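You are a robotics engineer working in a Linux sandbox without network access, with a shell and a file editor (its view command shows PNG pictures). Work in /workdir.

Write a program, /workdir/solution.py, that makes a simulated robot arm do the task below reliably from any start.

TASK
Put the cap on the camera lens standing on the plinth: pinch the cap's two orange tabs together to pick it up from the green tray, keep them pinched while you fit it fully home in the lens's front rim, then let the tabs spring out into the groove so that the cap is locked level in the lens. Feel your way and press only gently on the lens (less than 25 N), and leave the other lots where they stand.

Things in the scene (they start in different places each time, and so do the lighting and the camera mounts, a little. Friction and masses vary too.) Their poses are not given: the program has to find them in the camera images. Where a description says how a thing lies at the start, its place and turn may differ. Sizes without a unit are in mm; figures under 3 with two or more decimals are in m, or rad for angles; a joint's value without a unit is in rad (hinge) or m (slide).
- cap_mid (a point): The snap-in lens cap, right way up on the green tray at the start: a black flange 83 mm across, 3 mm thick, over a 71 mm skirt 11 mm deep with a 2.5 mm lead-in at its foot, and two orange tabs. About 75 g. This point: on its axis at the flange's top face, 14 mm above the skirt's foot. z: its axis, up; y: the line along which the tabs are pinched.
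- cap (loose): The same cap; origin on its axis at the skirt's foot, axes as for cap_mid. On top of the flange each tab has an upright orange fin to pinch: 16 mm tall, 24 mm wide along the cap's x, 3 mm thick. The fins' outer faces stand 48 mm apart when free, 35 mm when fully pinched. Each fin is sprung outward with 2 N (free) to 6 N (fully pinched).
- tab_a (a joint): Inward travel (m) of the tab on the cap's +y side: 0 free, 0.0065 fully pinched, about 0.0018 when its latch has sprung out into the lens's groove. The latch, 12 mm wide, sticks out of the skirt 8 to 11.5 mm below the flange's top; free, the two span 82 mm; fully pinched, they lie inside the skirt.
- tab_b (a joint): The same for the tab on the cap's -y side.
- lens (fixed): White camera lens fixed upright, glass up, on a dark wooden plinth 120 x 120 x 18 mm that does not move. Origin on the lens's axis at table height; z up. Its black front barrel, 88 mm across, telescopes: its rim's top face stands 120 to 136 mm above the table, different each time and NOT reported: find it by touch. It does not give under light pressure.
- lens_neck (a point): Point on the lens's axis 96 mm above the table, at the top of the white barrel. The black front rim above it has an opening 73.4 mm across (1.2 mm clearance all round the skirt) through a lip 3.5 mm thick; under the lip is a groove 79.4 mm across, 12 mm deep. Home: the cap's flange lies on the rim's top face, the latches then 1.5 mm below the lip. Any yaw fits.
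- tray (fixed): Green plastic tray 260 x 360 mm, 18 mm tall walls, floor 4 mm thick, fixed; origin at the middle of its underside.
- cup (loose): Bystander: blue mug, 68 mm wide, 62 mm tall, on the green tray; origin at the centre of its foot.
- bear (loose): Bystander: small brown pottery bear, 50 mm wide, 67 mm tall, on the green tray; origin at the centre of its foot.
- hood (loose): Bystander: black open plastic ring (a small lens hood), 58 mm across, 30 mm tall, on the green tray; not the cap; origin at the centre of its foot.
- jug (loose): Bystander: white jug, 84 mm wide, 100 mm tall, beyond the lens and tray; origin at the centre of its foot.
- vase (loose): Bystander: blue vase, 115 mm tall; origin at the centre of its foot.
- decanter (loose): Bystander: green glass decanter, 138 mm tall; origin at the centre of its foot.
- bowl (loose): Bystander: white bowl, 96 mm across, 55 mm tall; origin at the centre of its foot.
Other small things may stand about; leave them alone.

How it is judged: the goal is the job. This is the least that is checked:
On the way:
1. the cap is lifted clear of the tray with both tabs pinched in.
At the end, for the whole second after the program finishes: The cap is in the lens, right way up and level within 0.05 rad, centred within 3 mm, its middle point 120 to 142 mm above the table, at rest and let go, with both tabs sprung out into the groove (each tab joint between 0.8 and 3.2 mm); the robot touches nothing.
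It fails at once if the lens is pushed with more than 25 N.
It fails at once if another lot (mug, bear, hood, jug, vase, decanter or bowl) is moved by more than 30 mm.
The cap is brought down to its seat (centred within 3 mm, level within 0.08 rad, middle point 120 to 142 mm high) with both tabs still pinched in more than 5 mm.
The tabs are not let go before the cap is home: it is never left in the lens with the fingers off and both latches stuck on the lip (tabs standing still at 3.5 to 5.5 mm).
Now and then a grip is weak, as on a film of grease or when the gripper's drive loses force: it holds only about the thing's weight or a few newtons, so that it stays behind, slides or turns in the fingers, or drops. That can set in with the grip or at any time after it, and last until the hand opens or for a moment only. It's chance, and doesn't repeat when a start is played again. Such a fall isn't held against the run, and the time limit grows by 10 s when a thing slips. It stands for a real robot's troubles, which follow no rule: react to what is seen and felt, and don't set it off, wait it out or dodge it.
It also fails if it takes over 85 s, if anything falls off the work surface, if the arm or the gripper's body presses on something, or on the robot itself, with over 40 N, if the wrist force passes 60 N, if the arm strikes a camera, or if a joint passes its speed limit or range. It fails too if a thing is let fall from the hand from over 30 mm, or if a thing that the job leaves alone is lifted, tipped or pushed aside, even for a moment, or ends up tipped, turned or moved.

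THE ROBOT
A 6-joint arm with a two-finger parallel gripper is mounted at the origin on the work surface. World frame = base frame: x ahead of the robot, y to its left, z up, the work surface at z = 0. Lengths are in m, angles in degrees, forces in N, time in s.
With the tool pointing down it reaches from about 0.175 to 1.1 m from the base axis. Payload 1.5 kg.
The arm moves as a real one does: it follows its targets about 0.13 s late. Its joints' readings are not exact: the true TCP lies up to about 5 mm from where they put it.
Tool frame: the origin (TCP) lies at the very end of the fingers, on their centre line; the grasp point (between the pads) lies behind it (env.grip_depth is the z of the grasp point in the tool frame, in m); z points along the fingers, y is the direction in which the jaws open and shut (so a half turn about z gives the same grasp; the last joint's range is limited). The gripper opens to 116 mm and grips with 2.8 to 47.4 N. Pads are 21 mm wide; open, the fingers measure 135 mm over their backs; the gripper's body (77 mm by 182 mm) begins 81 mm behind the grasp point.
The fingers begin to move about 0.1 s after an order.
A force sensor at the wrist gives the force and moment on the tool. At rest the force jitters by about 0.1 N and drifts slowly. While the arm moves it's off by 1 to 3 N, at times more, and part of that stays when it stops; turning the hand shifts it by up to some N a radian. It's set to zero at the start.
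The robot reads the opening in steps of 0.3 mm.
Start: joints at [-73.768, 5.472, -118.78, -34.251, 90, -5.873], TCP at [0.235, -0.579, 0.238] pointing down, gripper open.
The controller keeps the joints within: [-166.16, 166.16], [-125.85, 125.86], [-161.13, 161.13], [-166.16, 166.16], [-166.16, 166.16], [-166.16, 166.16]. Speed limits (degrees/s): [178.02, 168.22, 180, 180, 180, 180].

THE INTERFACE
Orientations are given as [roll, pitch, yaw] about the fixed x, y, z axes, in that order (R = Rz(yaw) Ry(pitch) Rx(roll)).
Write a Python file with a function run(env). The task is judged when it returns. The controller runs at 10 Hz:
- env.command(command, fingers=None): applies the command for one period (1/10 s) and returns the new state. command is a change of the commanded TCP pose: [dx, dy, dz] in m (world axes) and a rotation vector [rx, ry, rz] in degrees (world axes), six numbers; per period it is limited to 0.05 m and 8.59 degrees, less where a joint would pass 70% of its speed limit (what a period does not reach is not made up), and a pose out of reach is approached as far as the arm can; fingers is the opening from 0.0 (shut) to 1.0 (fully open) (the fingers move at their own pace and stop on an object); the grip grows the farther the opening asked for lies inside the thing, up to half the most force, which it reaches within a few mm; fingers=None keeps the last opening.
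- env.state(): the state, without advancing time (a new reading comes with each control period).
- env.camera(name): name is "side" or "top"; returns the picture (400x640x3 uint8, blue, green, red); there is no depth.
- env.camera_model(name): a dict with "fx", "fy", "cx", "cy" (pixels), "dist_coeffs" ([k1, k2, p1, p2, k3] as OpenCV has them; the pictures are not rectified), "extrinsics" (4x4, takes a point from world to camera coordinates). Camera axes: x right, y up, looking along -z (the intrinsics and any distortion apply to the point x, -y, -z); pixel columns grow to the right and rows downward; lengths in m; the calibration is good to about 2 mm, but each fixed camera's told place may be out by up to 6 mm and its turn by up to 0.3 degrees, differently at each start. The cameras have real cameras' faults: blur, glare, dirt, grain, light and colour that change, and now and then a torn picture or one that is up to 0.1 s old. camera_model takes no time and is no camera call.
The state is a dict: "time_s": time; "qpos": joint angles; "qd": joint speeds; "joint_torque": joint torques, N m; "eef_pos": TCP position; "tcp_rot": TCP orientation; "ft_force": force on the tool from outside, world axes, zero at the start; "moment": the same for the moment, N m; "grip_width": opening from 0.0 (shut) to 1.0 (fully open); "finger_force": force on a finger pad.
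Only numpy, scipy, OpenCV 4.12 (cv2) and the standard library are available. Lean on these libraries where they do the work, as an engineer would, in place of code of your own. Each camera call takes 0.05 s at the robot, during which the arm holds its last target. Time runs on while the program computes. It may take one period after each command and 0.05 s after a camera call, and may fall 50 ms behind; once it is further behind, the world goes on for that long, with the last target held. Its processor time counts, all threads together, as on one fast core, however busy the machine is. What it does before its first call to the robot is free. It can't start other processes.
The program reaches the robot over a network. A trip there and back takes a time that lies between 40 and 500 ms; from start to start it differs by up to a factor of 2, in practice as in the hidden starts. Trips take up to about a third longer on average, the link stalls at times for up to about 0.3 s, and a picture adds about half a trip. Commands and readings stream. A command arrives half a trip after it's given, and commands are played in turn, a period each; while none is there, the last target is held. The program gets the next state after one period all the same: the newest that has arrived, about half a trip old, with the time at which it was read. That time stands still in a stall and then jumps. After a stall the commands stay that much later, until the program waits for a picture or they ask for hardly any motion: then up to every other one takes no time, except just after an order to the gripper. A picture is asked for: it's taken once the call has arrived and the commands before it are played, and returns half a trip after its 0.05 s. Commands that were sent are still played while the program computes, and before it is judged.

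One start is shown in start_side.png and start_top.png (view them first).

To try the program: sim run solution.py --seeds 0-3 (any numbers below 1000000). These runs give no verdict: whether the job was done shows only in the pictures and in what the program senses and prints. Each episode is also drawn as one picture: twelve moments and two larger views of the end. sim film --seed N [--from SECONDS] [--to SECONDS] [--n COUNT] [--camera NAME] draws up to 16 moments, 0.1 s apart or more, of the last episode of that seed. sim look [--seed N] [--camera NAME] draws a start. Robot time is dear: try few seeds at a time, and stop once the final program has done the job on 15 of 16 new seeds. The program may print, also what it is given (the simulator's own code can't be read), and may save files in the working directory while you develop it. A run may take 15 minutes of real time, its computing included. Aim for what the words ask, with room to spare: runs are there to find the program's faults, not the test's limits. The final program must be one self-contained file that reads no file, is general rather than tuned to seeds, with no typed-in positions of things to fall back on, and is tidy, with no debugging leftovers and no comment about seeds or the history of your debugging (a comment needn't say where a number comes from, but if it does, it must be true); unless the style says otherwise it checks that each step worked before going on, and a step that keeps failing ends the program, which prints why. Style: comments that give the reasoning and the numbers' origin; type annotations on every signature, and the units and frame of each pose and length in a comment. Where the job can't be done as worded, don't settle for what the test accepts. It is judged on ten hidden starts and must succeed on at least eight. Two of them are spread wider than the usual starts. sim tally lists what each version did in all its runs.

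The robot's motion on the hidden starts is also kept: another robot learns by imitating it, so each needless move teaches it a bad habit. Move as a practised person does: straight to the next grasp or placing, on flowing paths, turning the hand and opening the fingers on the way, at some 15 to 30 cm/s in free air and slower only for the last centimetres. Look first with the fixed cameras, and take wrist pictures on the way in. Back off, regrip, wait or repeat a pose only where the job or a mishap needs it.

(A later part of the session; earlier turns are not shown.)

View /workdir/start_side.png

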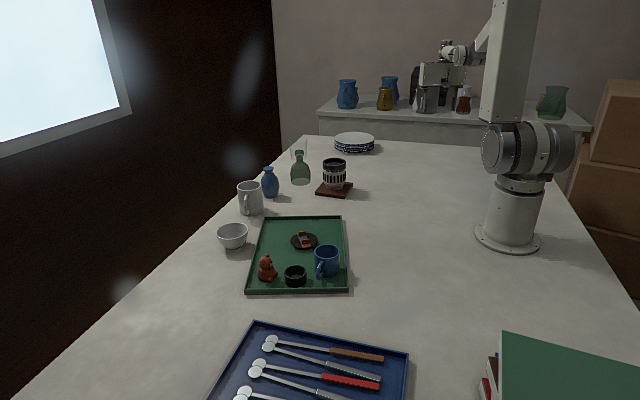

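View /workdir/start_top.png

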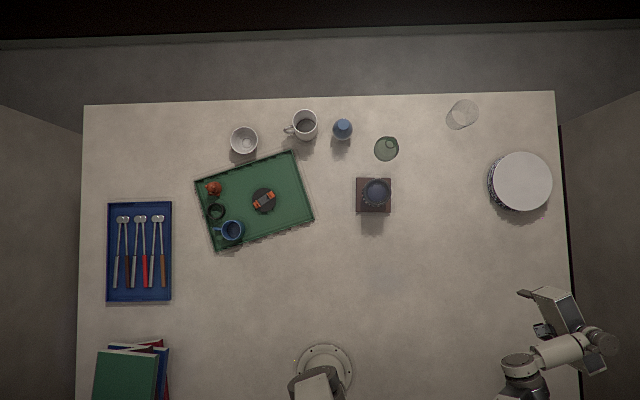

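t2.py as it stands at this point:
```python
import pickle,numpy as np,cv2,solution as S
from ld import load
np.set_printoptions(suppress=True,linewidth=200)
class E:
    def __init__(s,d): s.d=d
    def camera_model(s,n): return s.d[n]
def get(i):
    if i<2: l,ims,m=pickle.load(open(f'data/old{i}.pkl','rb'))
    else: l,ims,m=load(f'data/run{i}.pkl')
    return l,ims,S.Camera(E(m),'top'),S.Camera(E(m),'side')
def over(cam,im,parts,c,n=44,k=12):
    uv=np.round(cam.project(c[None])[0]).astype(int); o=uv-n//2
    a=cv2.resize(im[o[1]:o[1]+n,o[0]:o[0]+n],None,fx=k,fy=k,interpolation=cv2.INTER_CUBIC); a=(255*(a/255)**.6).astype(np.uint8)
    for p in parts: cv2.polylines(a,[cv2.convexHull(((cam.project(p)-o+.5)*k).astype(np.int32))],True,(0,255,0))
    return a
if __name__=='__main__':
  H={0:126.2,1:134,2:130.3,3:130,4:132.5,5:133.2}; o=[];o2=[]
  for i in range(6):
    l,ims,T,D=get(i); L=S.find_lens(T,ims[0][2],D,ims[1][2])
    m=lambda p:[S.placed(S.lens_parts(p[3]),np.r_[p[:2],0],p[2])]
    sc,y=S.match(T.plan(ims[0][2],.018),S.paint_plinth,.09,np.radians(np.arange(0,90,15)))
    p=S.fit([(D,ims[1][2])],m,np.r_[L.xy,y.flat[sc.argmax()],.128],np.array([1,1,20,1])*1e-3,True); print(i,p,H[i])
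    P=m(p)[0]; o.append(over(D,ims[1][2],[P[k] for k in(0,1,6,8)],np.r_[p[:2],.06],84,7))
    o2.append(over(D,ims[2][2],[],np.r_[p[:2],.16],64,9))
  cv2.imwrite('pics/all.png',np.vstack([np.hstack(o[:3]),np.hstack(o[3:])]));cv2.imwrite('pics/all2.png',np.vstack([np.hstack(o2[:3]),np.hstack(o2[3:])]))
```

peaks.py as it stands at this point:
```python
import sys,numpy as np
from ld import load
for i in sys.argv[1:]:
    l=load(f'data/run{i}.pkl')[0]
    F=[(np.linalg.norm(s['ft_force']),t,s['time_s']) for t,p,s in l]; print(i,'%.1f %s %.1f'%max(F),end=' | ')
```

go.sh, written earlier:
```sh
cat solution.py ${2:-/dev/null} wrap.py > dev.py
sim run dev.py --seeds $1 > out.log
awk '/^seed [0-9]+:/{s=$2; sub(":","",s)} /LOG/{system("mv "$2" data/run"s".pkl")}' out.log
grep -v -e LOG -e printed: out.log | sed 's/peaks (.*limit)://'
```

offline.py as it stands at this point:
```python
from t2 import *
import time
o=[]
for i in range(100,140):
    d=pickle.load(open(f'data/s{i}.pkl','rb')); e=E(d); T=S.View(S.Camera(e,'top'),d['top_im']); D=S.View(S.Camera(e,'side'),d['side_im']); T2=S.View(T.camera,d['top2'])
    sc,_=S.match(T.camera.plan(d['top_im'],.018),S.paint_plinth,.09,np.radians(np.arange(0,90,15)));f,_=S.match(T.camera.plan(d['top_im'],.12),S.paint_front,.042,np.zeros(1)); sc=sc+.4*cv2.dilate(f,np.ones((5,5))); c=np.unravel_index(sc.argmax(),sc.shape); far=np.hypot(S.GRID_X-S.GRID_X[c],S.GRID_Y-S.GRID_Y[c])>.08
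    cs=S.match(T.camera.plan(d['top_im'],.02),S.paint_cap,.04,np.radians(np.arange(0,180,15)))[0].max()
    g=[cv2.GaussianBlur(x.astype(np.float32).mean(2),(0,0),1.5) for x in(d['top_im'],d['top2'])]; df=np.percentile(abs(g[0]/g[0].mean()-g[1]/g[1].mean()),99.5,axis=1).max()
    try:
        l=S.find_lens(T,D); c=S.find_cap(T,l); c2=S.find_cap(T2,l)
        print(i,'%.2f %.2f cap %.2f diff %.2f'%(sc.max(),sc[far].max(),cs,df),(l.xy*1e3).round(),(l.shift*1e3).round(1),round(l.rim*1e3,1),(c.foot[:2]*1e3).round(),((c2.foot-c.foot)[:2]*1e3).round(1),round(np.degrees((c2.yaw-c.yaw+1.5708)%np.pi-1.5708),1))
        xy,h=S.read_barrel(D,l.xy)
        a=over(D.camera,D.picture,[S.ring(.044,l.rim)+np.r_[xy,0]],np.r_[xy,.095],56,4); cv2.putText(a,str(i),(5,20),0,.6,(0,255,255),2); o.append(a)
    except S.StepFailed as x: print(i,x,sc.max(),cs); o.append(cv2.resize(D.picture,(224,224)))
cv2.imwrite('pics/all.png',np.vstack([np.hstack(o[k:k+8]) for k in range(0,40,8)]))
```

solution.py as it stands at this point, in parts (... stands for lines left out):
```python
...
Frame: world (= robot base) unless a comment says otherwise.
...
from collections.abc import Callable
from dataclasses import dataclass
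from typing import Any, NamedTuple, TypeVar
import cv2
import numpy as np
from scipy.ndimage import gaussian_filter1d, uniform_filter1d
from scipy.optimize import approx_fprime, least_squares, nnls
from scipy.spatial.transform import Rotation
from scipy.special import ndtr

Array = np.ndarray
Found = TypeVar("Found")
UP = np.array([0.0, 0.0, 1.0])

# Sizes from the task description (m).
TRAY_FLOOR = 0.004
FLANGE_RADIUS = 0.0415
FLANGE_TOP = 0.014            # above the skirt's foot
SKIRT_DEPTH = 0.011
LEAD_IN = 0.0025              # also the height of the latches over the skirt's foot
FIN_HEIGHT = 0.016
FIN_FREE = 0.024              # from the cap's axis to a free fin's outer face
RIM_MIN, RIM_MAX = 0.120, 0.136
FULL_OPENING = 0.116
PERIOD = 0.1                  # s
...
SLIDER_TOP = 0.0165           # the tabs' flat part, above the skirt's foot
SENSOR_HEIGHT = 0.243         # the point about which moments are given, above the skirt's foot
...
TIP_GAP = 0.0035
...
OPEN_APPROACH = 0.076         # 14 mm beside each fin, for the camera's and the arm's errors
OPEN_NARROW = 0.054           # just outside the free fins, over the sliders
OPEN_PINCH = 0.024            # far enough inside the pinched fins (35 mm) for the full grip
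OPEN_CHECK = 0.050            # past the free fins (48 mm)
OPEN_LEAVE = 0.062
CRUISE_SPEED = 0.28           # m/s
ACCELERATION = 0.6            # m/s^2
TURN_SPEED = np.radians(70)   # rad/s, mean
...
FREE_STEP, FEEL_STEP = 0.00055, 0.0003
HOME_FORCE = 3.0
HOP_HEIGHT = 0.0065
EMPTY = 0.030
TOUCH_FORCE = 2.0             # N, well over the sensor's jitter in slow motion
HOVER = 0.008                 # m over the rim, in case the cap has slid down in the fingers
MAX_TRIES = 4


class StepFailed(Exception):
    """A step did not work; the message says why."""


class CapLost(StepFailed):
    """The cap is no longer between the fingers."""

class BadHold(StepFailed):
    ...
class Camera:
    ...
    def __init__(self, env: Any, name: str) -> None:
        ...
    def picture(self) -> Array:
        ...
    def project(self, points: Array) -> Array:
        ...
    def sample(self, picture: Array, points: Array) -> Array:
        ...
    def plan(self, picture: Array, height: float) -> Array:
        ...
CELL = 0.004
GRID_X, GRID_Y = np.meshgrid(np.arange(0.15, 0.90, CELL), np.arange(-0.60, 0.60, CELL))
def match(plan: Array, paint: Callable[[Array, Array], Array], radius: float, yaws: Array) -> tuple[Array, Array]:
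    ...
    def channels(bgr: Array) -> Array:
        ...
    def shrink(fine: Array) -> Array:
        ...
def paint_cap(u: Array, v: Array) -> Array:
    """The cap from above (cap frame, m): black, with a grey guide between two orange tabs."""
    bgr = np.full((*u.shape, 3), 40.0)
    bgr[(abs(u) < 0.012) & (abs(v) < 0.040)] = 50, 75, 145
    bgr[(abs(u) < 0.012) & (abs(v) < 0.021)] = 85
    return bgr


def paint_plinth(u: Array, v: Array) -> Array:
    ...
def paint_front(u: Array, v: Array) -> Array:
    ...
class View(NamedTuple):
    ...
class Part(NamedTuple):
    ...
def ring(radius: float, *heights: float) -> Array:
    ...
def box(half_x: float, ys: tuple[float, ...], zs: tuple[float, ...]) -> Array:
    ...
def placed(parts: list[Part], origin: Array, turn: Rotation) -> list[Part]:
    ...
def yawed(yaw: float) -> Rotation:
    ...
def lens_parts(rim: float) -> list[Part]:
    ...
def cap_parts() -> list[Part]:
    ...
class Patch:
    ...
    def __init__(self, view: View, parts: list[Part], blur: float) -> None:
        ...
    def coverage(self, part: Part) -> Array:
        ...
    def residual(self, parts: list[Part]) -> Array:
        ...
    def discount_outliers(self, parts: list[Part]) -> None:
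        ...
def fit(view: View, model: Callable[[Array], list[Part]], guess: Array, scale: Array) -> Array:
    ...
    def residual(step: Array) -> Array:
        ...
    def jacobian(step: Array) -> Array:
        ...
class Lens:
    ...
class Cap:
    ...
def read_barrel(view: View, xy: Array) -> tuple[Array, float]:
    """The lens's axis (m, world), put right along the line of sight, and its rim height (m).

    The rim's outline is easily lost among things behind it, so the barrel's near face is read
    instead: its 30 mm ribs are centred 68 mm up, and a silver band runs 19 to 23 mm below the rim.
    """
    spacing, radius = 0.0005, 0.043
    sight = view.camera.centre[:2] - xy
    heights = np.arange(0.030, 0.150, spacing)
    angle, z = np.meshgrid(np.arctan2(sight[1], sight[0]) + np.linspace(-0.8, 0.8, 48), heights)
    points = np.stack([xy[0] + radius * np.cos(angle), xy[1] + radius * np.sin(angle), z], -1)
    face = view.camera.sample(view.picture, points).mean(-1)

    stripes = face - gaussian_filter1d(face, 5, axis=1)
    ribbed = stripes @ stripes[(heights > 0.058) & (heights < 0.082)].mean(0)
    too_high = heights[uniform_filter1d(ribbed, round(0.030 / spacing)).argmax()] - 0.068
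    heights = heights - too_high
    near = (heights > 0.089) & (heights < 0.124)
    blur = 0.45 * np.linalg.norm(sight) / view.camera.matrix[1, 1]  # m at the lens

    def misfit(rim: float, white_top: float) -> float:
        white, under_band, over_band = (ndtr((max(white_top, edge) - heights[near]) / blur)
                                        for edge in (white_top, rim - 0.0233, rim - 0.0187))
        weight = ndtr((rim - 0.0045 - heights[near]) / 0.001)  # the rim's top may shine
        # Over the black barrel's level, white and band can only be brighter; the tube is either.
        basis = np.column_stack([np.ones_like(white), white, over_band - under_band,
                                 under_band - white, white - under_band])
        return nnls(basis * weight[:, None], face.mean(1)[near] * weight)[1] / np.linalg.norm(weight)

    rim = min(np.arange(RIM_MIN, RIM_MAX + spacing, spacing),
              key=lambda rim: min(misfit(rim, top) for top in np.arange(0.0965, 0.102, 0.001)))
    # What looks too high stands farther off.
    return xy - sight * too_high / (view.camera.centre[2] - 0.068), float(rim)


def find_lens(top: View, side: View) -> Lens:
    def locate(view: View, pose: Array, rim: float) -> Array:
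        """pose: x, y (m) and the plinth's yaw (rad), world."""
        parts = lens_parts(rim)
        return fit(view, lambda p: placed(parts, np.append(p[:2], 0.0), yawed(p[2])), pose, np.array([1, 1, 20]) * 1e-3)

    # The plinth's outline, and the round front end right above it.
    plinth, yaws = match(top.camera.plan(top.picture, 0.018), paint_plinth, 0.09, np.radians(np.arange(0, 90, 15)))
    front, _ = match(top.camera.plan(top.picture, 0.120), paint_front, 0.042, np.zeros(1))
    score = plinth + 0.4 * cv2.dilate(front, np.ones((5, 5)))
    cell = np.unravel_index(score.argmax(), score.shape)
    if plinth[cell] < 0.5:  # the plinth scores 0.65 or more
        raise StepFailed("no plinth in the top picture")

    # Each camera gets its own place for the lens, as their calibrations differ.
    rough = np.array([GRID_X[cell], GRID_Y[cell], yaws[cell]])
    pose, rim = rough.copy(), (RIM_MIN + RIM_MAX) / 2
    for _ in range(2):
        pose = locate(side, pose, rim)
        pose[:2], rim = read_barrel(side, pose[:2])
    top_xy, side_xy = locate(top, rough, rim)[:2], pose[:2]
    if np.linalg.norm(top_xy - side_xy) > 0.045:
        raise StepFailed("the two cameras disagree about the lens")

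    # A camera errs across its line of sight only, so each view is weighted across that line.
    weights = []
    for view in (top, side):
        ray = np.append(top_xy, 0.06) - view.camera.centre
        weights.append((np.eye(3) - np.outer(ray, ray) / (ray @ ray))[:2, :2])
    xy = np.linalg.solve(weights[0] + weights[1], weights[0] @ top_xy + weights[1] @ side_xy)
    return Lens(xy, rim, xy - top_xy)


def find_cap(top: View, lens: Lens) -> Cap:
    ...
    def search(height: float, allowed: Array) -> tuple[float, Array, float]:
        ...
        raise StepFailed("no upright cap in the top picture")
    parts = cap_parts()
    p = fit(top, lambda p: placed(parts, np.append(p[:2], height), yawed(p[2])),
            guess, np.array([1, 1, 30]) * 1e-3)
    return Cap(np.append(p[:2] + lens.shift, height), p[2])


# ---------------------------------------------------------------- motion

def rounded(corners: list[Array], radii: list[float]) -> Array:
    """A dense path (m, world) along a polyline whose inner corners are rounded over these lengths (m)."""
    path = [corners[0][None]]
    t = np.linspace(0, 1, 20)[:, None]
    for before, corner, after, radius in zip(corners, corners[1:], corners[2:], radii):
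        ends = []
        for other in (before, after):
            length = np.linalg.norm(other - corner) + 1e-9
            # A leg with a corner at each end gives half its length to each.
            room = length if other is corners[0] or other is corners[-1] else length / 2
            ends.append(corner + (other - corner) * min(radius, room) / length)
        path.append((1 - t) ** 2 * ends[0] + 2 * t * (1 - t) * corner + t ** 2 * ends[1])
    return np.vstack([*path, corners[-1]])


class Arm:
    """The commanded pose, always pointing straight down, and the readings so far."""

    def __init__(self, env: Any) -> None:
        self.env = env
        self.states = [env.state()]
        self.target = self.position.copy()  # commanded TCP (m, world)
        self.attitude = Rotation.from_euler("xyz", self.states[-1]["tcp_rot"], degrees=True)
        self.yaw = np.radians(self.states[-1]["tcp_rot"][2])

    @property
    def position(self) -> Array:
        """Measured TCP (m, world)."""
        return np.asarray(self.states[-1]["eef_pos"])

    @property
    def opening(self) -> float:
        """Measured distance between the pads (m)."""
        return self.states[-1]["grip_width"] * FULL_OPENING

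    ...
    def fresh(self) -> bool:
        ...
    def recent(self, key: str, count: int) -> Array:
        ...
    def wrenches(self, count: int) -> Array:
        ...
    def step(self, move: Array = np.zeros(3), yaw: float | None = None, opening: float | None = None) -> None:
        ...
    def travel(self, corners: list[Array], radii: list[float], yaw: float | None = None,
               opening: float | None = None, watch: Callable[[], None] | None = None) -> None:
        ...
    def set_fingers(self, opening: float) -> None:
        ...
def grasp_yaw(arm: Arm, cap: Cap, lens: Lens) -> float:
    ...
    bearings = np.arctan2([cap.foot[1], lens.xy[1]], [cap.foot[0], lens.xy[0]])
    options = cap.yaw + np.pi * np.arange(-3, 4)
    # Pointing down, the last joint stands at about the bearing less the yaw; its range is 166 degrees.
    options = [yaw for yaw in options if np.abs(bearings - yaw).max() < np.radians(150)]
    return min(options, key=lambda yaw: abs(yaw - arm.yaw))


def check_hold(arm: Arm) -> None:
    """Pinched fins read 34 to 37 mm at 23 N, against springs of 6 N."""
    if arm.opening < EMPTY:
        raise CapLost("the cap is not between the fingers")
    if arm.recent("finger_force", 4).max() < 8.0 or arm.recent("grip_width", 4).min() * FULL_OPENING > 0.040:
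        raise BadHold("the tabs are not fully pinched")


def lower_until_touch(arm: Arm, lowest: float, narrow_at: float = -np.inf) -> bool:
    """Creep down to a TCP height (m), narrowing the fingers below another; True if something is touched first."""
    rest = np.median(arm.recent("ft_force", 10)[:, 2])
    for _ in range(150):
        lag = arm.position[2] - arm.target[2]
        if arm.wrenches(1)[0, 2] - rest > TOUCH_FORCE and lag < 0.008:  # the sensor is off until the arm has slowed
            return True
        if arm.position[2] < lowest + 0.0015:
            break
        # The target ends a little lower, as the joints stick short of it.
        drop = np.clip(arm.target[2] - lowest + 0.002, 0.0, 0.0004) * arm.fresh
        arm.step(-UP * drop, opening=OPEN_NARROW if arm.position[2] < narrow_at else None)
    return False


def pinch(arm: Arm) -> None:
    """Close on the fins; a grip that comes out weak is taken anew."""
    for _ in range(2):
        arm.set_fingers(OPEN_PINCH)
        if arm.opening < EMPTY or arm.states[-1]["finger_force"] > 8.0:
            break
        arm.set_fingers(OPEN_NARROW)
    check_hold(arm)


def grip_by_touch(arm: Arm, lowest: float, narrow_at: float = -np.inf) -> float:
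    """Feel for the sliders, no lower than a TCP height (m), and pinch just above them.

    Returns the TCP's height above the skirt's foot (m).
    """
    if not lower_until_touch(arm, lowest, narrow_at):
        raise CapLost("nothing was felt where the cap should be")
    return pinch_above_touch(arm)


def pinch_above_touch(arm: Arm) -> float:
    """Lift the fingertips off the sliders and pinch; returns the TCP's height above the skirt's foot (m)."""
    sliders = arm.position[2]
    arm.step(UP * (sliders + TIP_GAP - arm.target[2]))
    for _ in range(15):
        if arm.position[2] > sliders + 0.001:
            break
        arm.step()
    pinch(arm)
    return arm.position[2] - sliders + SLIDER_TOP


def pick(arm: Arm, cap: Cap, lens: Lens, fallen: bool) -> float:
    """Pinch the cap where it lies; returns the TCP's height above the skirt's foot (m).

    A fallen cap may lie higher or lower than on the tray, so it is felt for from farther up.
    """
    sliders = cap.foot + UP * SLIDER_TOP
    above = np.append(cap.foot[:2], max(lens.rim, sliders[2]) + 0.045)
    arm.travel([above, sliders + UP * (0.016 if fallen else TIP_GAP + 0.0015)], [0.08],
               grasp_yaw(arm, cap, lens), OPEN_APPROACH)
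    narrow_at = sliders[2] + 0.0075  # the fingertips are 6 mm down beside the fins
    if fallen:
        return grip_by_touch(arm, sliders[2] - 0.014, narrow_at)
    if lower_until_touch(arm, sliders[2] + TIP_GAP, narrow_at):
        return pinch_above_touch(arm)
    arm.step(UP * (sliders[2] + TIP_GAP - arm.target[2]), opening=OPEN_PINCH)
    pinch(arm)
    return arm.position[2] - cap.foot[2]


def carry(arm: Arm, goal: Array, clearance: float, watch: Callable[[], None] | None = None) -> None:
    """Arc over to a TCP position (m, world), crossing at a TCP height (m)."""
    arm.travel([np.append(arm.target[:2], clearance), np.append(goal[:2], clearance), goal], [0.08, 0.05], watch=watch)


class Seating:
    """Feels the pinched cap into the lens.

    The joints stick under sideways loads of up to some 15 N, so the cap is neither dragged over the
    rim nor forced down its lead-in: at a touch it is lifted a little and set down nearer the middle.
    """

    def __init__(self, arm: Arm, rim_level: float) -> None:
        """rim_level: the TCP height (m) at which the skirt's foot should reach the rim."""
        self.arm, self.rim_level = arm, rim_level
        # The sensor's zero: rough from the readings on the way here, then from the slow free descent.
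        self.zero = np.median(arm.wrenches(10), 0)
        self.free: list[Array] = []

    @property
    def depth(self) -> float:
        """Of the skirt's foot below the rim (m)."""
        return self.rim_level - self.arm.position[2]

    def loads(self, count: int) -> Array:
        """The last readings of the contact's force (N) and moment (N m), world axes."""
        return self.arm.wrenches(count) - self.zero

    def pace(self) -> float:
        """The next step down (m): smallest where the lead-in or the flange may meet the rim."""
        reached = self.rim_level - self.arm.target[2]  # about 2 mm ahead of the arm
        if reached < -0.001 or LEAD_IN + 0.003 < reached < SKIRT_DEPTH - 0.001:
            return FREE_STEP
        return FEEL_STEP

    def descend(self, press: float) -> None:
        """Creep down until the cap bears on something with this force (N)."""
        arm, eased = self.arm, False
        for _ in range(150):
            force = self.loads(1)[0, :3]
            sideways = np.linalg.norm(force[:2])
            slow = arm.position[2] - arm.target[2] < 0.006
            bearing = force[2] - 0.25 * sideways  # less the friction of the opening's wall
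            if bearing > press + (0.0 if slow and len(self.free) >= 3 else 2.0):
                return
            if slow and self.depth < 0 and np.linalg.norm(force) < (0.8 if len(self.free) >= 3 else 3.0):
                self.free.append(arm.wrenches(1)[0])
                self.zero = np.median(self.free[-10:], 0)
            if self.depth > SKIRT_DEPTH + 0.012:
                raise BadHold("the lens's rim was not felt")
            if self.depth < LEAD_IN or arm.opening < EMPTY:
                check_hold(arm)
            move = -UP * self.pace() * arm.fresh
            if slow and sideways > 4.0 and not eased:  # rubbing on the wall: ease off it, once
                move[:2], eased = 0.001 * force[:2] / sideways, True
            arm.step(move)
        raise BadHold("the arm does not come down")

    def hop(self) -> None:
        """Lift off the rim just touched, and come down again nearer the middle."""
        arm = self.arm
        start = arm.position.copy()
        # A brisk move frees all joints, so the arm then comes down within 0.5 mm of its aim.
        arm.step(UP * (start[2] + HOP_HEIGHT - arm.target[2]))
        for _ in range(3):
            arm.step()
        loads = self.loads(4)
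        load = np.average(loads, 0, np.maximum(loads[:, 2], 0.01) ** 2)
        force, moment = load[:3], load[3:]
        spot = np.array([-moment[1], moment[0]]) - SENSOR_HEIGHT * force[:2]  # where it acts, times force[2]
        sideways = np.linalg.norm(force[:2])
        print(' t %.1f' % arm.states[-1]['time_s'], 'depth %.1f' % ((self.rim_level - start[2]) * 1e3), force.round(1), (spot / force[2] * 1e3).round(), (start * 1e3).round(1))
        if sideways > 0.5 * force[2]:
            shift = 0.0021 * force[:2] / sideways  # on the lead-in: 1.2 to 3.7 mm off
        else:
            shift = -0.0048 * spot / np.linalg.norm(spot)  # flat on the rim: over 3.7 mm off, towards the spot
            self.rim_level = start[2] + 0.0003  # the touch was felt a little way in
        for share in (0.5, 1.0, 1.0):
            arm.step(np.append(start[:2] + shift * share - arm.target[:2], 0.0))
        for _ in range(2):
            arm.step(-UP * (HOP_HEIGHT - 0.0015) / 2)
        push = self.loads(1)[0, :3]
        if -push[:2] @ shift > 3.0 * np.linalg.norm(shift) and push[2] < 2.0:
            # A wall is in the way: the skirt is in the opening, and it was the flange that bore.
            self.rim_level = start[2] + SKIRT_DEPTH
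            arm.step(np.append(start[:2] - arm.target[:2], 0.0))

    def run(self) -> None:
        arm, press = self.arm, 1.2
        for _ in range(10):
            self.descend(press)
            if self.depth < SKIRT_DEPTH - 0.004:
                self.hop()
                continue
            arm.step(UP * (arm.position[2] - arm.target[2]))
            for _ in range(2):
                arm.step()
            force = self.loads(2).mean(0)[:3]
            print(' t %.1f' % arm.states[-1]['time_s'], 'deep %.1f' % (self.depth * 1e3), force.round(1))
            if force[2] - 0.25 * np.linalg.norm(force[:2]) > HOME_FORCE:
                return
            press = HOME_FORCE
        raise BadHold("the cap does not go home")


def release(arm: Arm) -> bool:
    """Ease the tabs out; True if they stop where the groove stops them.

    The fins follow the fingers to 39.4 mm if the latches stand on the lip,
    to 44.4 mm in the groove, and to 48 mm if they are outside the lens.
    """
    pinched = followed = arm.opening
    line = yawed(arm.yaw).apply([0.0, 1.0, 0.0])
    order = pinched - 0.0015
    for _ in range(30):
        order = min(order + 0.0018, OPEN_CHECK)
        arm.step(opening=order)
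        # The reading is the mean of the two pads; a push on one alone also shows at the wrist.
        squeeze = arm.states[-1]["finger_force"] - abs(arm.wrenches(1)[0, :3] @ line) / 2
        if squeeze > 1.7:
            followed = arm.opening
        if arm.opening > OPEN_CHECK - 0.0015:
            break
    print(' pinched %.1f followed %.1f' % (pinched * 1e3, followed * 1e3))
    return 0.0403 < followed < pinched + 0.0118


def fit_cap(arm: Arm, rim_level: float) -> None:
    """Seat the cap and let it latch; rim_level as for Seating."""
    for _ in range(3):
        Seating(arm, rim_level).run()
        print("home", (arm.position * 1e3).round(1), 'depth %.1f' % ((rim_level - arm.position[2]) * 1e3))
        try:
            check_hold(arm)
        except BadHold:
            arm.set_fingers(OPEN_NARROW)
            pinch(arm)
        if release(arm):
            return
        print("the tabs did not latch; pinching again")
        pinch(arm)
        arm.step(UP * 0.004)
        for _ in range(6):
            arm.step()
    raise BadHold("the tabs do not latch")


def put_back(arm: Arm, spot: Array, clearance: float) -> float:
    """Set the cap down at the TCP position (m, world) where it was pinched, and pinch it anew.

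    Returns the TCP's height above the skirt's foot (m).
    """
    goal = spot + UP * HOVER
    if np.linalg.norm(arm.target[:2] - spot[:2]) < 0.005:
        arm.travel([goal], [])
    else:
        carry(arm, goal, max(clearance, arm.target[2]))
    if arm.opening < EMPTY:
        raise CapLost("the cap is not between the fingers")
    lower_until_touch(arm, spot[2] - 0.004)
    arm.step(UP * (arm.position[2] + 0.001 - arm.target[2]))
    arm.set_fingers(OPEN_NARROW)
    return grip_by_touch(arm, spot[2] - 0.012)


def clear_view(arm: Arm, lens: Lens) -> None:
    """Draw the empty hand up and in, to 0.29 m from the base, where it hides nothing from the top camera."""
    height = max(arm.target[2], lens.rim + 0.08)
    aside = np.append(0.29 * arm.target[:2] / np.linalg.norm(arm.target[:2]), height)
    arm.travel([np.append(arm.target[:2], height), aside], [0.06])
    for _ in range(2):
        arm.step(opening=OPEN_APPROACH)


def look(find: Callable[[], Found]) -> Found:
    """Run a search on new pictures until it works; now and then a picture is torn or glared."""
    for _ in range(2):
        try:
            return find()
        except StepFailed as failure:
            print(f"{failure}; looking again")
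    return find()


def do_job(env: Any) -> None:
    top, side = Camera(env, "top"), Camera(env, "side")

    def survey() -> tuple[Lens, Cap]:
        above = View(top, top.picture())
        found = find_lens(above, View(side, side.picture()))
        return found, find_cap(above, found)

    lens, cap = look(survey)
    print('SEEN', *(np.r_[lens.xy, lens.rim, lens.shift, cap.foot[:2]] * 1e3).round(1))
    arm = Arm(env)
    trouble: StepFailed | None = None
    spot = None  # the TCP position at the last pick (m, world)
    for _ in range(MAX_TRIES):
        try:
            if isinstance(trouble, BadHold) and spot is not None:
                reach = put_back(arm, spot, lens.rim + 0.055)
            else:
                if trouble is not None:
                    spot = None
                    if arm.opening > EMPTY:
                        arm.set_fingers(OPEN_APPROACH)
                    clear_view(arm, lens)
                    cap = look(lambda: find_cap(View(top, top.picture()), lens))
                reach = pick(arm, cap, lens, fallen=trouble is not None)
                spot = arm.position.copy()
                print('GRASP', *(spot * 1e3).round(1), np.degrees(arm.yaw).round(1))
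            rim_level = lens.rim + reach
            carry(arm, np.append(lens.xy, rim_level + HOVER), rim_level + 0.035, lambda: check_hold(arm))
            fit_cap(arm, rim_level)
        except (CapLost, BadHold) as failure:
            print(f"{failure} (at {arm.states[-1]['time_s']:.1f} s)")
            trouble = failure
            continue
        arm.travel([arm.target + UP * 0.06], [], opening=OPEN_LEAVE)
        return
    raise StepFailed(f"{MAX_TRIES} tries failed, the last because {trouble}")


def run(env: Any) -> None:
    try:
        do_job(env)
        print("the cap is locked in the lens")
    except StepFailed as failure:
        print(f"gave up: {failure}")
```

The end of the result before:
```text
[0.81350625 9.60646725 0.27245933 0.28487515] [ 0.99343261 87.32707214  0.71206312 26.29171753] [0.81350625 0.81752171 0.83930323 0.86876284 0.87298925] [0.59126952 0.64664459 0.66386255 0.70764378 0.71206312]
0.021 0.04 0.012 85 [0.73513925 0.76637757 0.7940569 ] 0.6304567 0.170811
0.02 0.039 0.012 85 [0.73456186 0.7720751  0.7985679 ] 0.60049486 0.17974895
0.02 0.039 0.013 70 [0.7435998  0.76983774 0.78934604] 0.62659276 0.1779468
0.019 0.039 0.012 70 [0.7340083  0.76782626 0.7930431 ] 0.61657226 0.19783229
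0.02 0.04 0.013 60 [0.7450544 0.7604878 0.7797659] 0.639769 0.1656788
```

```bash
cd /workdir; python3 - <<'E'
s=open('solution.py').read()
# ---- constants
a=s.index('# Sizes from the task'); b=s.index('class StepFailed')
s=s[:a]+'''# From the task description (m).
TRAY_FLOOR = 0.004
FLANGE_RADIUS = 0.0415
FLANGE_TOP = 0.014            # above the skirt's foot
SKIRT_DEPTH = 0.011
LEAD_IN = 0.0025              # also the height of the latches above the skirt's foot
FIN_HEIGHT = 0.016
FIN_FREE = 0.024              # from the cap's axis to a free fin's outer face
RIM_MIN, RIM_MAX = 0.120, 0.136
FULL_OPENING = 0.116
PERIOD = 0.1                  # s

# Measured on this robot and this cap.
SLIDER_TOP = 0.0165           # m, the tabs' flat part above the skirt's foot, by touch
SENSOR_HEIGHT = 0.243         # m from the held cap's foot up to the point about which moments are given
PINCHED_READING = 0.034       # m, the opening read on squarely pinched fins
TOP_SCALE = 1.007             # the arm's distances over those in the top picture

# Finger openings (m).
OPEN_APPROACH = 0.076         # 14 mm beside each fin, for the cameras' and the arm's errors
OPEN_NARROW = 0.054           # just outside the free fins, over the sliders
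OPEN_PINCH = 0.024            # far enough inside the pinched fins (35 mm) for the full grip
OPEN_LEAVE = 0.062
EMPTY = 0.030                 # below this there is no cap between the pads

# Free travel.
CRUISE_SPEED = 0.28           # m/s
ACCELERATION = 0.6            # m/s^2
TURN_SPEED = np.radians(70)   # rad/s, mean

# Feeling. A contact grows by up to 10 N for each mm and the arm gives way some 0.4 s after it
# is felt, so the small step keeps it near 10 N, well under the 25 N that the lens may take.
FREE_STEP, FEEL_STEP = 0.00055, 0.0003  # m a period
HOVER = 0.008                 # m over the rim, in case the cap has slid down in the fingers
HOP_HEIGHT = 0.0065           # m; after so brisk a move no joint sticks, and the arm aims to 0.5 mm
TIP_GAP = 0.0035              # m; fingertips pressed on the sliders would jam by friction as they open
WEAK_GRIP = 8.0               # N; the full grip is 23 N, the springs push back with 6 N
MAX_TRIES = 4


'''+s[b:]
s=s.replace("(abs(v) < 0.040)] = 50","(abs(v) < 0.039)] = 50").replace("(abs(v) < 0.021)] = 85","(abs(v) < 0.020)] = 85")
s=s.replace('''    stripes = face - gaussian_filter1d(face, 5, axis=1)
    ribbed = stripes @ stripes[(heights > 0.058) & (heights < 0.082)].mean(0)
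    too_high = heights[uniform_filter1d(ribbed, round(0.030 / spacing)).argmax()] - 0.068
''','''    stripes = face - gaussian_filter1d(face, 5, axis=1)
    ribs = stripes[(heights > 0.058) & (heights < 0.082)].mean(0)
    # There are 20 ribs round the barrel: on the lens that wave is over 0.8 of the whole pattern.
    if abs(ribs @ np.exp(20j * angle[0])) * np.sqrt(2 / len(ribs)) <= 0.6 * np.linalg.norm(ribs):
        raise StepFailed("no ribbed barrel in the side picture")
    too_high = heights[uniform_filter1d(stripes @ ribs, round(0.030 / spacing)).argmax()] - 0.068
''')
s=s.replace("np.arange(RIM_MIN, RIM_MAX + spacing, spacing)","np.arange(RIM_MIN, RIM_MAX + spacing / 2, spacing)")
a=s.index('def find_lens'); b=s.index('# ---------------------------------------------------------------- motion')
s=s[:a]+'''def rescaled(top: Camera, xy: Array) -> Array:
    """A place seen by the top camera (m, world x and y), brought to the arm's scale."""
    return top.centre[:2] + TOP_SCALE * (xy - top.centre[:2])


def measure_lens(top: View, side: View, rough: Array) -> Lens:
    """The lens near a rough pose: x, y (m) and the plinth's yaw (rad), world."""
    def locate(view: View, guess: Array, height: float) -> Array:
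        parts = lens_parts(height)
        return fit(view, lambda p: placed(parts, np.append(p[:2], 0.0), yawed(p[2])),
                   guess, np.array([1, 1, 20]) * 1e-3)

    # Each camera gets its own place for the lens, as their calibrations differ.
    pose, rim = rough, (RIM_MIN + RIM_MAX) / 2
    for _ in range(2):
        pose = locate(side, pose, rim)
        pose[:2], rim = read_barrel(side, pose[:2])
    top_xy, side_xy = rescaled(top.camera, locate(top, rough, rim)[:2]), pose[:2]
    if np.linalg.norm(top_xy - side_xy) > 0.045:  # 13 mm each, and the side camera looks along the table
        raise StepFailed("the two cameras disagree about the lens")

    # A camera errs across its line of sight only, so each view is weighted across that line.
    weights = []
    for view in (top, side):
        ray = np.append(top_xy, 0.06) - view.camera.centre
        weights.append((np.eye(3) - np.outer(ray, ray) / (ray @ ray))[:2, :2])
    xy = np.linalg.solve(weights[0] + weights[1], weights[0] @ top_xy + weights[1] @ side_xy)
    return Lens(xy, rim, xy - top_xy)


def find_lens(top: View, side: View) -> Lens:
    """The best place for a plinth under a round front end that the side camera confirms."""
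    plinth, yaws = match(top.camera.plan(top.picture, 0.018), paint_plinth, 0.09, np.radians(np.arange(0, 90, 15)))
    front, _ = match(top.camera.plan(top.picture, RIM_MIN), paint_front, 0.042, np.zeros(1))
    score = plinth + 0.4 * cv2.dilate(front, np.ones((5, 5)))
    reasons = []
    for _ in range(3):
        cell = np.unravel_index(score.argmax(), score.shape)
        try:
            return measure_lens(top, side, np.array([GRID_X[cell], GRID_Y[cell], yaws[cell]]))
        except StepFailed as failure:
            reasons.append(failure)
            score[np.hypot(GRID_X - GRID_X[cell], GRID_Y - GRID_Y[cell]) < 0.06] = -1.0
    raise StepFailed(f"the lens was not found: {reasons[0]}")


def find_cap(top: View, lens: Lens) -> Cap:
    """The upright cap: on the tray or, after a slip, on the table or on top of the lens."""
    def search(height: float, allowed: Array) -> tuple[float, Array, float]:
        plan = top.camera.plan(top.picture, height + SLIDER_TOP)
        scores, yaws = match(plan, paint_cap, 0.040, np.radians(np.arange(0, 180, 12)))
        cell = np.unravel_index(np.where(allowed, scores, -1).argmax(), scores.shape)
        return scores[cell], np.array([GRID_X[cell], GRID_Y[cell], yaws[cell]]), height

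    from_lens = np.hypot(GRID_X - lens.xy[0], GRID_Y - lens.xy[1])
    score, guess, height = max(search(TRAY_FLOOR, from_lens > 0.075), search(lens.rim - LEAD_IN, from_lens < 0.035),
                               key=lambda found: found[0])
    if score < 0.64:  # the cap scores over 0.7, other things up to 0.6
        raise StepFailed("no upright cap in the top picture")
    parts = cap_parts()
    pose = fit(top, lambda p: placed(parts, np.append(p[:2], height), yawed(p[2])), guess, np.array([1, 1, 30]) * 1e-3)
    return Cap(np.append(rescaled(top.camera, pose[:2]) + lens.shift, height), pose[2])


def look(find: Callable[[], Found]) -> Found:
    """Run a search on new pictures, three times at most; now and then a picture is spoilt."""
    for _ in range(2):
        try:
            return find()
        except StepFailed as failure:
            print(f"{failure}; looking again")
    return find()


'''+s[b:]
a=s.index('def check_hold')
s=s[:a]+'''def check_hold(arm: Arm) -> None:
    """Raise if the cap is gone, or if the springs have had the better of the grip for 0.3 s."""
    if arm.opening < EMPTY:
        raise CapLost("the cap is not between the fingers")
    if arm.recent("finger_force", 3).max() < WEAK_GRIP or arm.recent("grip_width", 3).min() * FULL_OPENING > 0.040:
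        raise BadHold("the tabs are not fully pinched")


def pinch(arm: Arm) -> None:
    """Close on the fins; a grip that comes out weak is taken once more."""
    arm.set_fingers(OPEN_PINCH)
    if arm.opening > EMPTY and arm.states[-1]["finger_force"] < WEAK_GRIP:
        arm.set_fingers(OPEN_NARROW)
        arm.set_fingers(OPEN_PINCH)
    check_hold(arm)


def lower_until_touch(arm: Arm, lowest: float, narrow_at: float = -np.inf) -> bool:
    """Creep down to a TCP height (m), narrowing the fingers below another; True if something is touched first."""
    rest = np.median(arm.recent("ft_force", 10)[:, 2])
    for _ in range(100):
        # 2 N is far over the sensor's jitter, but not over its error before the arm has slowed.
        if arm.states[-1]["ft_force"][2] - rest > (2.0 if arm.lag < 0.008 else 5.0):
            return True
        if arm.position[2] < lowest + 0.0015:  # the reading is old: the arm will go about that much farther
            break
        # The target ends a little lower, as the joints stick short of it.
        drop = np.clip(arm.target[2] - lowest + 0.002, 0.0, 0.0004) * arm.fresh
        arm.step(-UP * drop, opening=OPEN_NARROW if arm.position[2] < narrow_at else None)
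    return False


def pinch_above_touch(arm: Arm) -> float:
    """Lift the fingertips off the sliders and pinch; returns the TCP's height above the skirt's foot (m)."""
    sliders = arm.position[2]
    arm.step(UP * (sliders + TIP_GAP - arm.target[2]))
    for _ in range(15):
        if arm.position[2] > sliders + 0.001:
            break
        arm.step()
    pinch(arm)
    return arm.position[2] - sliders + SLIDER_TOP


def grip_by_touch(arm: Arm, lowest: float, narrow_at: float = -np.inf) -> float:
    """Feel for the sliders and pinch above them; the heights are as for lower_until_touch.

    Returns the TCP's height above the skirt's foot (m).
    """
    if not lower_until_touch(arm, lowest, narrow_at):
        raise CapLost("nothing was felt where the cap should be")
    return pinch_above_touch(arm)


def pick(arm: Arm, cap: Cap, lens: Lens, fallen: bool) -> float:
    """Pinch the cap where it lies; returns the TCP's height above the skirt's foot (m).

    A fallen cap may lie higher or lower than on the tray, so it is felt for from farther up.
    """
    sliders = cap.foot + UP * SLIDER_TOP  # m, world
    above = np.append(cap.foot[:2], max(lens.rim, sliders[2]) + 0.045)  # the lens may lie on the way
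    arm.travel([above, sliders + UP * (0.016 if fallen else TIP_GAP + 0.0015)], [0.08],
               grasp_yaw(arm, cap, lens), OPEN_APPROACH)
    narrow_at = sliders[2] + 0.0075  # the fingertips are then 6 mm down beside the fins
    if fallen:
        return grip_by_touch(arm, sliders[2] - 0.014, narrow_at)
    if lower_until_touch(arm, sliders[2] + TIP_GAP, narrow_at):
        return pinch_above_touch(arm)
    arm.step(UP * (sliders[2] + TIP_GAP - arm.target[2]), opening=OPEN_PINCH)
    pinch(arm)
    return arm.position[2] - cap.foot[2]


def carry(arm: Arm, goal: Array, height: float, watch: Callable[[], None] | None = None) -> None:
    """Arc over to a TCP position (m, world), crossing at a TCP height (m); watch runs every period."""
    arm.travel([np.append(arm.target[:2], height), np.append(goal[:2], height), goal], [0.08, 0.05], watch=watch)


class Fitting:
    """Feels the pinched cap into the lens and lets it latch.

    The joints stick under sideways loads of 10 N and more, so the cap is neither dragged over the
    rim nor forced down its lead-in: at a touch it is lifted a little and set down nearer the middle.
    """

    def __init__(self, arm: Arm, rim_level: float, regripped: bool) -> None:
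        """rim_level: the TCP height (m) at which the skirt's foot should reach the rim.

        regripped: the grip has been renewed, so a contact at an odd height is blamed on rim_level, not on a slip.
        """
        self.arm, self.rim_level, self.regripped = arm, rim_level, regripped
        # The sensor's zero: rough from the readings on the way here, then from the slow free descent.
        self.zero = np.median(arm.wrenches(10), 0)
        self.free: list[Array] = []

    @property
    def depth(self) -> float:
        """Of the skirt's foot below the rim (m)."""
        return self.rim_level - self.arm.position[2]

    def loads(self, count: int) -> Array:
        """The last readings of the contact's force (N) and moment (N m), world axes, one a row."""
        return self.arm.wrenches(count) - self.zero

    def bearing(self, count: int = 1) -> float:
        """The upward force (N), less the friction of the opening's wall: a quarter of its push."""
        force = self.loads(count).mean(0)[:3]
        return force[2] - 0.25 * np.linalg.norm(force[:2])

    def pace(self) -> float:
        """The next step down (m): smallest where the lead-in or the flange may meet the rim."""
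        reached = self.rim_level - self.arm.target[2]  # about 2 mm ahead of the arm
        if reached < -0.001 or LEAD_IN + 0.003 < reached < SKIRT_DEPTH - 0.001:
            return FREE_STEP
        return FEEL_STEP

    def descend(self, press: float) -> None:
        """Creep down until the cap bears on something with this force (N)."""
        arm, eased = self.arm, False
        for _ in range(150):
            force = self.loads(1)[0, :3]
            slow, zeroed = arm.lag < 0.006, len(self.free) >= 3
            if self.bearing() > press + (0.0 if slow and zeroed else 2.0):
                return
            if slow and self.depth < 0 and np.linalg.norm(force) < (0.8 if zeroed else 3.0):
                self.free.append(arm.wrenches(1)[0])
                self.zero = np.median(self.free[-10:], 0)
            if self.depth > SKIRT_DEPTH + RIM_MAX - RIM_MIN:
                raise BadHold("the lens's rim was not felt")
            # Once the latches are in the lip they cannot spring out, and the way is on down.
            if self.depth < LEAD_IN or arm.opening < EMPTY:
                check_hold(arm)
            move = -UP * self.pace() * arm.fresh
            sideways = np.linalg.norm(force[:2])
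            if slow and sideways > 4.0 and not eased:  # rubbing on the wall: ease off by most of the clearance
                move[:2], eased = 0.001 * force[:2] / sideways, True
            arm.step(move)
        raise BadHold("the arm does not come down")

    def suspect_slip(self) -> None:
        if not self.regripped:
            raise BadHold("the cap has shifted in the fingers")

    def hop(self) -> None:
        """Lift off the rim just touched, and come down again nearer the middle."""
        arm = self.arm
        start, early = arm.position.copy(), self.depth < -0.004  # the rim's height is seen to 2 mm
        arm.step(UP * (start[2] + HOP_HEIGHT - arm.target[2]))
        for _ in range(3):
            arm.step()
        if early:
            self.suspect_slip()
        # The readings of the touch arrive while the arm lifts; the strongest tell the most.
        loads = self.loads(4)
        force, moment = np.split(np.average(loads, 0, np.maximum(loads[:, 2], 0.01) ** 2), 2)
        sideways = np.linalg.norm(force[:2])
        if sideways > 0.5 * force[2]:
            # On the lead-in, which pushes towards the middle: 1.2 to 3.7 mm off.
            shift = 0.0021 * force[:2] / sideways
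        else:
            # Flat on the rim: over 3.7 mm off, towards the side on which the force acts.
            side = np.array([-moment[1], moment[0]]) - SENSOR_HEIGHT * force[:2]
            shift = -0.0048 * side / np.linalg.norm(side)
            self.rim_level = start[2]
        for share in (0.5, 1.0, 1.0):
            arm.step(np.append(start[:2] + shift * share - arm.target[:2], 0.0))
        for _ in range(2):
            arm.step(-UP * (HOP_HEIGHT - 0.0015) / 2)
        push = self.loads(1)[0, :3]
        if -push[:2] @ shift > 3.0 * np.linalg.norm(shift) and push[2] < 2.0:
            # A wall is in the way: the skirt is in the opening, and it was the flange that bore.
            arm.step(np.append(start[:2] - arm.target[:2], 0.0))
            self.suspect_slip()
            self.rim_level = start[2] + SKIRT_DEPTH

    def seat(self, firmness: float) -> None:
        """Bring the flange down on the rim with at least this force (N)."""
        arm = self.arm
        press = 1.2  # N, seven times the sensor's jitter
        for _ in range(10):
            self.descend(press)
            if self.depth < SKIRT_DEPTH - 0.004:
                self.hop()
                continue
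            arm.step(UP * arm.lag)
            for _ in range(2):
                arm.step()
            if self.bearing(2) > firmness:
                return
            press = firmness
        raise BadHold("the cap does not go home")

    def ease_tabs_out(self) -> float:
        """Open slowly; returns the span (m) at which the fins stay behind."""
        arm = self.arm
        pinched = both = either = order = arm.opening
        line = yawed(arm.yaw).apply([0.0, 1.0, 0.0])
        stride, lifted = 0.0016, False
        for _ in range(30):
            # Should the fingertips rest on the sliders after all, they are lifted before they jam.
            jam = not lifted and arm.opening > pinched + 0.002 and self.loads(1)[0, 2] > 9.0
            order, lifted = min(order + stride, OPEN_NARROW), lifted or jam
            arm.step(UP * 0.005 * jam, opening=order)
            # A spring gives 2 N or more. The reading is the mean of the two pads, and if the
            # hand is off centre, the push on the pad that is touched last shows at the wrist.
            pads = arm.states[-1]["finger_force"]
            if arm.opening > pinched + 0.002 and pads < 0.7 or arm.opening > OPEN_NARROW - 0.001:
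                break
            either = arm.opening
            if pads - abs(self.loads(1)[0, :3] @ line) / 2 > 1.6:
                both = arm.opening
        # Fins held askew read wider by the same amount throughout.
        return (both + either + stride) / 2 - (pinched - PINCHED_READING)

    def run(self) -> None:
        arm = self.arm
        for firmness in (3.0, 6.0, 6.0):
            self.seat(firmness)
            try:
                check_hold(arm)
            except BadHold:  # the grip weakened on the way in; the cap now rests, so it can be renewed
                arm.set_fingers(OPEN_NARROW)
                pinch(arm)
            # The fins span 44.4 mm with both latches in the groove, 41.9 mm with one on the lip, 48 mm outside.
            span = self.ease_tabs_out()
            if 0.0429 < span < 0.0465:
                return
            print(f"the tabs stopped {span * 1000:.1f} mm apart, not in the groove")
            pinch(arm)
            if span > 0.0465:
                self.rim_level = arm.position[2]
        raise BadHold("the tabs do not latch")


def put_back(arm: Arm, spot: Array, height: float) -> float:
    """Set the cap down at the TCP position (m, world) where it was picked, and pinch it anew.

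    height: of the TCP on the way there (m). Returns the TCP's height above the skirt's foot (m).
    """
    goal = spot + UP * (HOVER + 0.002)
    if np.linalg.norm(arm.target[:2] - spot[:2]) < 0.005:
        arm.travel([goal], [])
    else:
        carry(arm, goal, max(height, arm.target[2]))
    if arm.opening < EMPTY:
        raise CapLost("the cap is not between the fingers")
    lower_until_touch(arm, spot[2] - 0.005)
    arm.step(UP * (arm.lag + 0.002))
    arm.set_fingers(OPEN_NARROW)
    return grip_by_touch(arm, spot[2] - 0.012)


def clear_view(arm: Arm, lens: Lens) -> None:
    """Draw the empty hand up and in, to 0.29 m from the base, where it hides little from the top camera."""
    height = max(arm.target[2], lens.rim + 0.08)
    aside = np.append(0.29 * arm.target[:2] / np.linalg.norm(arm.target[:2]), height)
    # The fingers stay as they are until they are clear, for they may stand between the fins.
    arm.travel([np.append(arm.target[:2], height), aside], [0.06])
    for _ in range(2):
        arm.step(opening=OPEN_APPROACH)


def do_job(env: Any) -> None:
    top, side = Camera(env, "top"), Camera(env, "side")

    def survey() -> tuple[Lens, Cap]:
        above = View(top, top.picture())
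        found = find_lens(above, View(side, side.picture()))
        return found, find_cap(above, found)

    lens, cap = look(survey)
    arm = Arm(env)
    trouble: StepFailed | None = None
    spot: Array | None = None  # the TCP position (m, world) at which the cap in the hand was picked
    for _ in range(MAX_TRIES):
        regripped = isinstance(trouble, BadHold) and spot is not None
        try:
            if regripped:
                reach = put_back(arm, spot, lens.rim + 0.055)
            else:
                if trouble is not None:
                    spot = None
                    if arm.opening > EMPTY:
                        arm.set_fingers(OPEN_APPROACH)
                    clear_view(arm, lens)
                    cap = look(lambda: find_cap(View(top, top.picture()), lens))
                reach = pick(arm, cap, lens, fallen=trouble is not None)
                spot = arm.position.copy()
            rim_level = lens.rim + reach
            carry(arm, np.append(lens.xy, rim_level + HOVER), rim_level + 0.035, lambda: check_hold(arm))
            Fitting(arm, rim_level, regripped).run()
        except (CapLost, BadHold) as failure:
            print(f"{failure} (at {arm.states[-1]['time_s']:.1f} s)")
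            trouble = failure
            continue
        arm.travel([arm.target + UP * 0.06], [], opening=OPEN_LEAVE)
        return
    raise StepFailed(f"{MAX_TRIES} tries failed, the last because {trouble}")


def run(env: Any) -> None:
    try:
        do_job(env)
        print("the cap is locked in the lens")
    except StepFailed as failure:
        print(f"gave up: {failure}")
'''
s=s.replace('''    @property
    def opening(self)''','''    @property
    def lag(self) -> float:
        """How far the measured TCP is above its target (m)."""
        return self.position[2] - self.target[2]

    @property
    def opening(self)''')
open('solution.py','w').write(s)
E
OMP_NUM_THREADS=1 python3 - <<'E'
from t2 import *
for i in list(range(24))+list(range(100,140)):
    d=pickle.load(open(f'data/s{i}.pkl','rb')); e=E(d); T=S.View(S.Camera(e,'top'),d['top_im']); D=S.View(S.Camera(e,'side'),d['side_im'])
    n=[0]; m=S.measure_lens
    def mm(*a): n[0]+=1; return m(*a)
    S.measure_lens=mm; l=S.find_lens(T,D); S.measure_lens=m; S.find_cap(T,l); print(n[0],end='')
E
cat > fin.py <<'E'
_r0=run
def run(env):
    _r0(env); env.camera('side')
_e=Fitting.ease_tabs_out; _h=Fitting.hop
def ease_tabs_out(self):
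    d=self.depth; r=_e(self); print('  depth %.1f span %.1f'%(d*1e3,r*1e3)); return r
def hop(self):
    d=self.depth; p=self.arm.position.copy(); _h(self); print('  hop depth %.1f'%(d*1e3),((self.arm.target-p)[:2]*1e3).round(1))
Fitting.ease_tabs_out=ease_tabs_out; Fitting.hop=hop
E
cat fin.py > inj.py; cat >> inj.py <<'E'
# fault injection, chosen through a file
MODE=open('mode.txt').read().strip()
_step=Arm.step; G={'n':0,'weak':False,'done':False,'drop':0}
def step(self,move=np.zeros(3),yaw=None,opening=None):
    f=_s._getframe(1); names=[]
    while f: names.append(f.f_code.co_name); f=f.f_back
    if 'carry' in names: G['n']+=1
    deep='descend' in names and _s._getframe(1).f_locals['self'].depth
    if not G['done']:
        if MODE=='stay' and G['n']==1 or MODE=='drop' and G['n']==17 or MODE=='droplens' and deep and deep>-.005: G['drop']=6; G['done']=True
        if MODE=='weak' and G['n']==12 or MODE=='weakdeep' and deep and deep>.005: G['weak']=True; G['done']=True; opening=.042
    if G['drop']:
        G['drop']-=1; opening=.056 if G['drop'] else .024
    _step(self,move,yaw,opening)
Arm.step=step
if MODE=='slid':
    _p=pick
    def pick(arm,cap,lens,fallen):
        if not fallen: cap.foot[2]+=.006
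        return _p(arm,cap,lens,fallen)
E
i=20; for m in stay drop weak weakdeep slid droplens; do echo $m > mode.txt; echo "== $m"; bash go.sh $i inj.py | grep -v -e drawn -e "^1 run"; python3 peaks.py $i; echo; i=$((i+1)); done
```

```text
1111111111111111111111111111111111111111111111111111111111111111== stay
seed 20: ran (32.43 s, 0.85 s of it while the program computed)
   {'wrist_N': 7.03, 'joint_speed': 0.37}
    the tabs are not fully pinched (at 6.7 s)
    the cap is not between the fingers (at 7.5 s)
      hop depth 0.4 [1.9 4.4]
      depth 11.0 span 44.7
    the cap is locked in the lens
20 13.1 step 5.0 | 
== drop
seed 21: ran (45.14 s, 0.99 s of it while the program computed)
   {'wrist_N': 8.7, 'joint_speed': 0.37}
    the tabs are not fully pinched (at 8.2 s)
    the cap is not between the fingers (at 10.6 s)
    the cap is not between the fingers (at 18.6 s)
      hop depth -1.4 [ 3.5 -3.3]
      hop depth 0.0 [-4.3 -2.2]
      hop depth 2.1 [-0.9  1.9]
      depth 10.9 span 45.1
    the cap is locked in the lens
21 9.6 step 28.6 | 
== weak
seed 22: ran (42.98 s, 0.88 s of it while the program computed)
   {'wrist_N': 10.96, 'joint_speed': 0.37}
    the tabs are not fully pinched (at 6.0 s)
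    the tabs are not fully pinched (at 19.1 s)
      hop depth -0.5 [1.7 4.5]
      depth 10.9 span 45.4
    the cap is locked in the lens
22 11.4 step 39.4 | 
== weakdeep
seed 23: ran (22.49 s, 0.61 s of it while the program computed)
   {'wrist_N': 13.94, 'joint_speed': 0.36}
      depth 14.9 span 45.8
    the cap is locked in the lens
23 14.2 step 18.9 | 
== slid
seed 24: ran (35.78 s, 0.65 s of it while the program computed)
   {'wrist_N': 11.36, 'joint_speed': 0.37}
    the cap has shifted in the fingers (at 9.1 s)
      hop depth 0.8 [ 4.3 -2.2]
      hop depth 1.4 [-1.5  1.5]
      depth 10.7 span 45.4
    the cap is locked in the lens
24 11.6 step 4.9 | 
== droplens
seed 25: ran (34.9 s, 0.58 s of it while the program computed)
   {'wrist_N': 9.76, 'joint_speed': 0.26}
    the tabs are not fully pinched (at 9.7 s)
      hop depth 0.6 [3.6 3.2]
      hop depth 1.9 [ 2.  -0.6]
      depth 11.1 span 44.2
    the cap is locked in the lens
25 10.7 step 18.4 |
```

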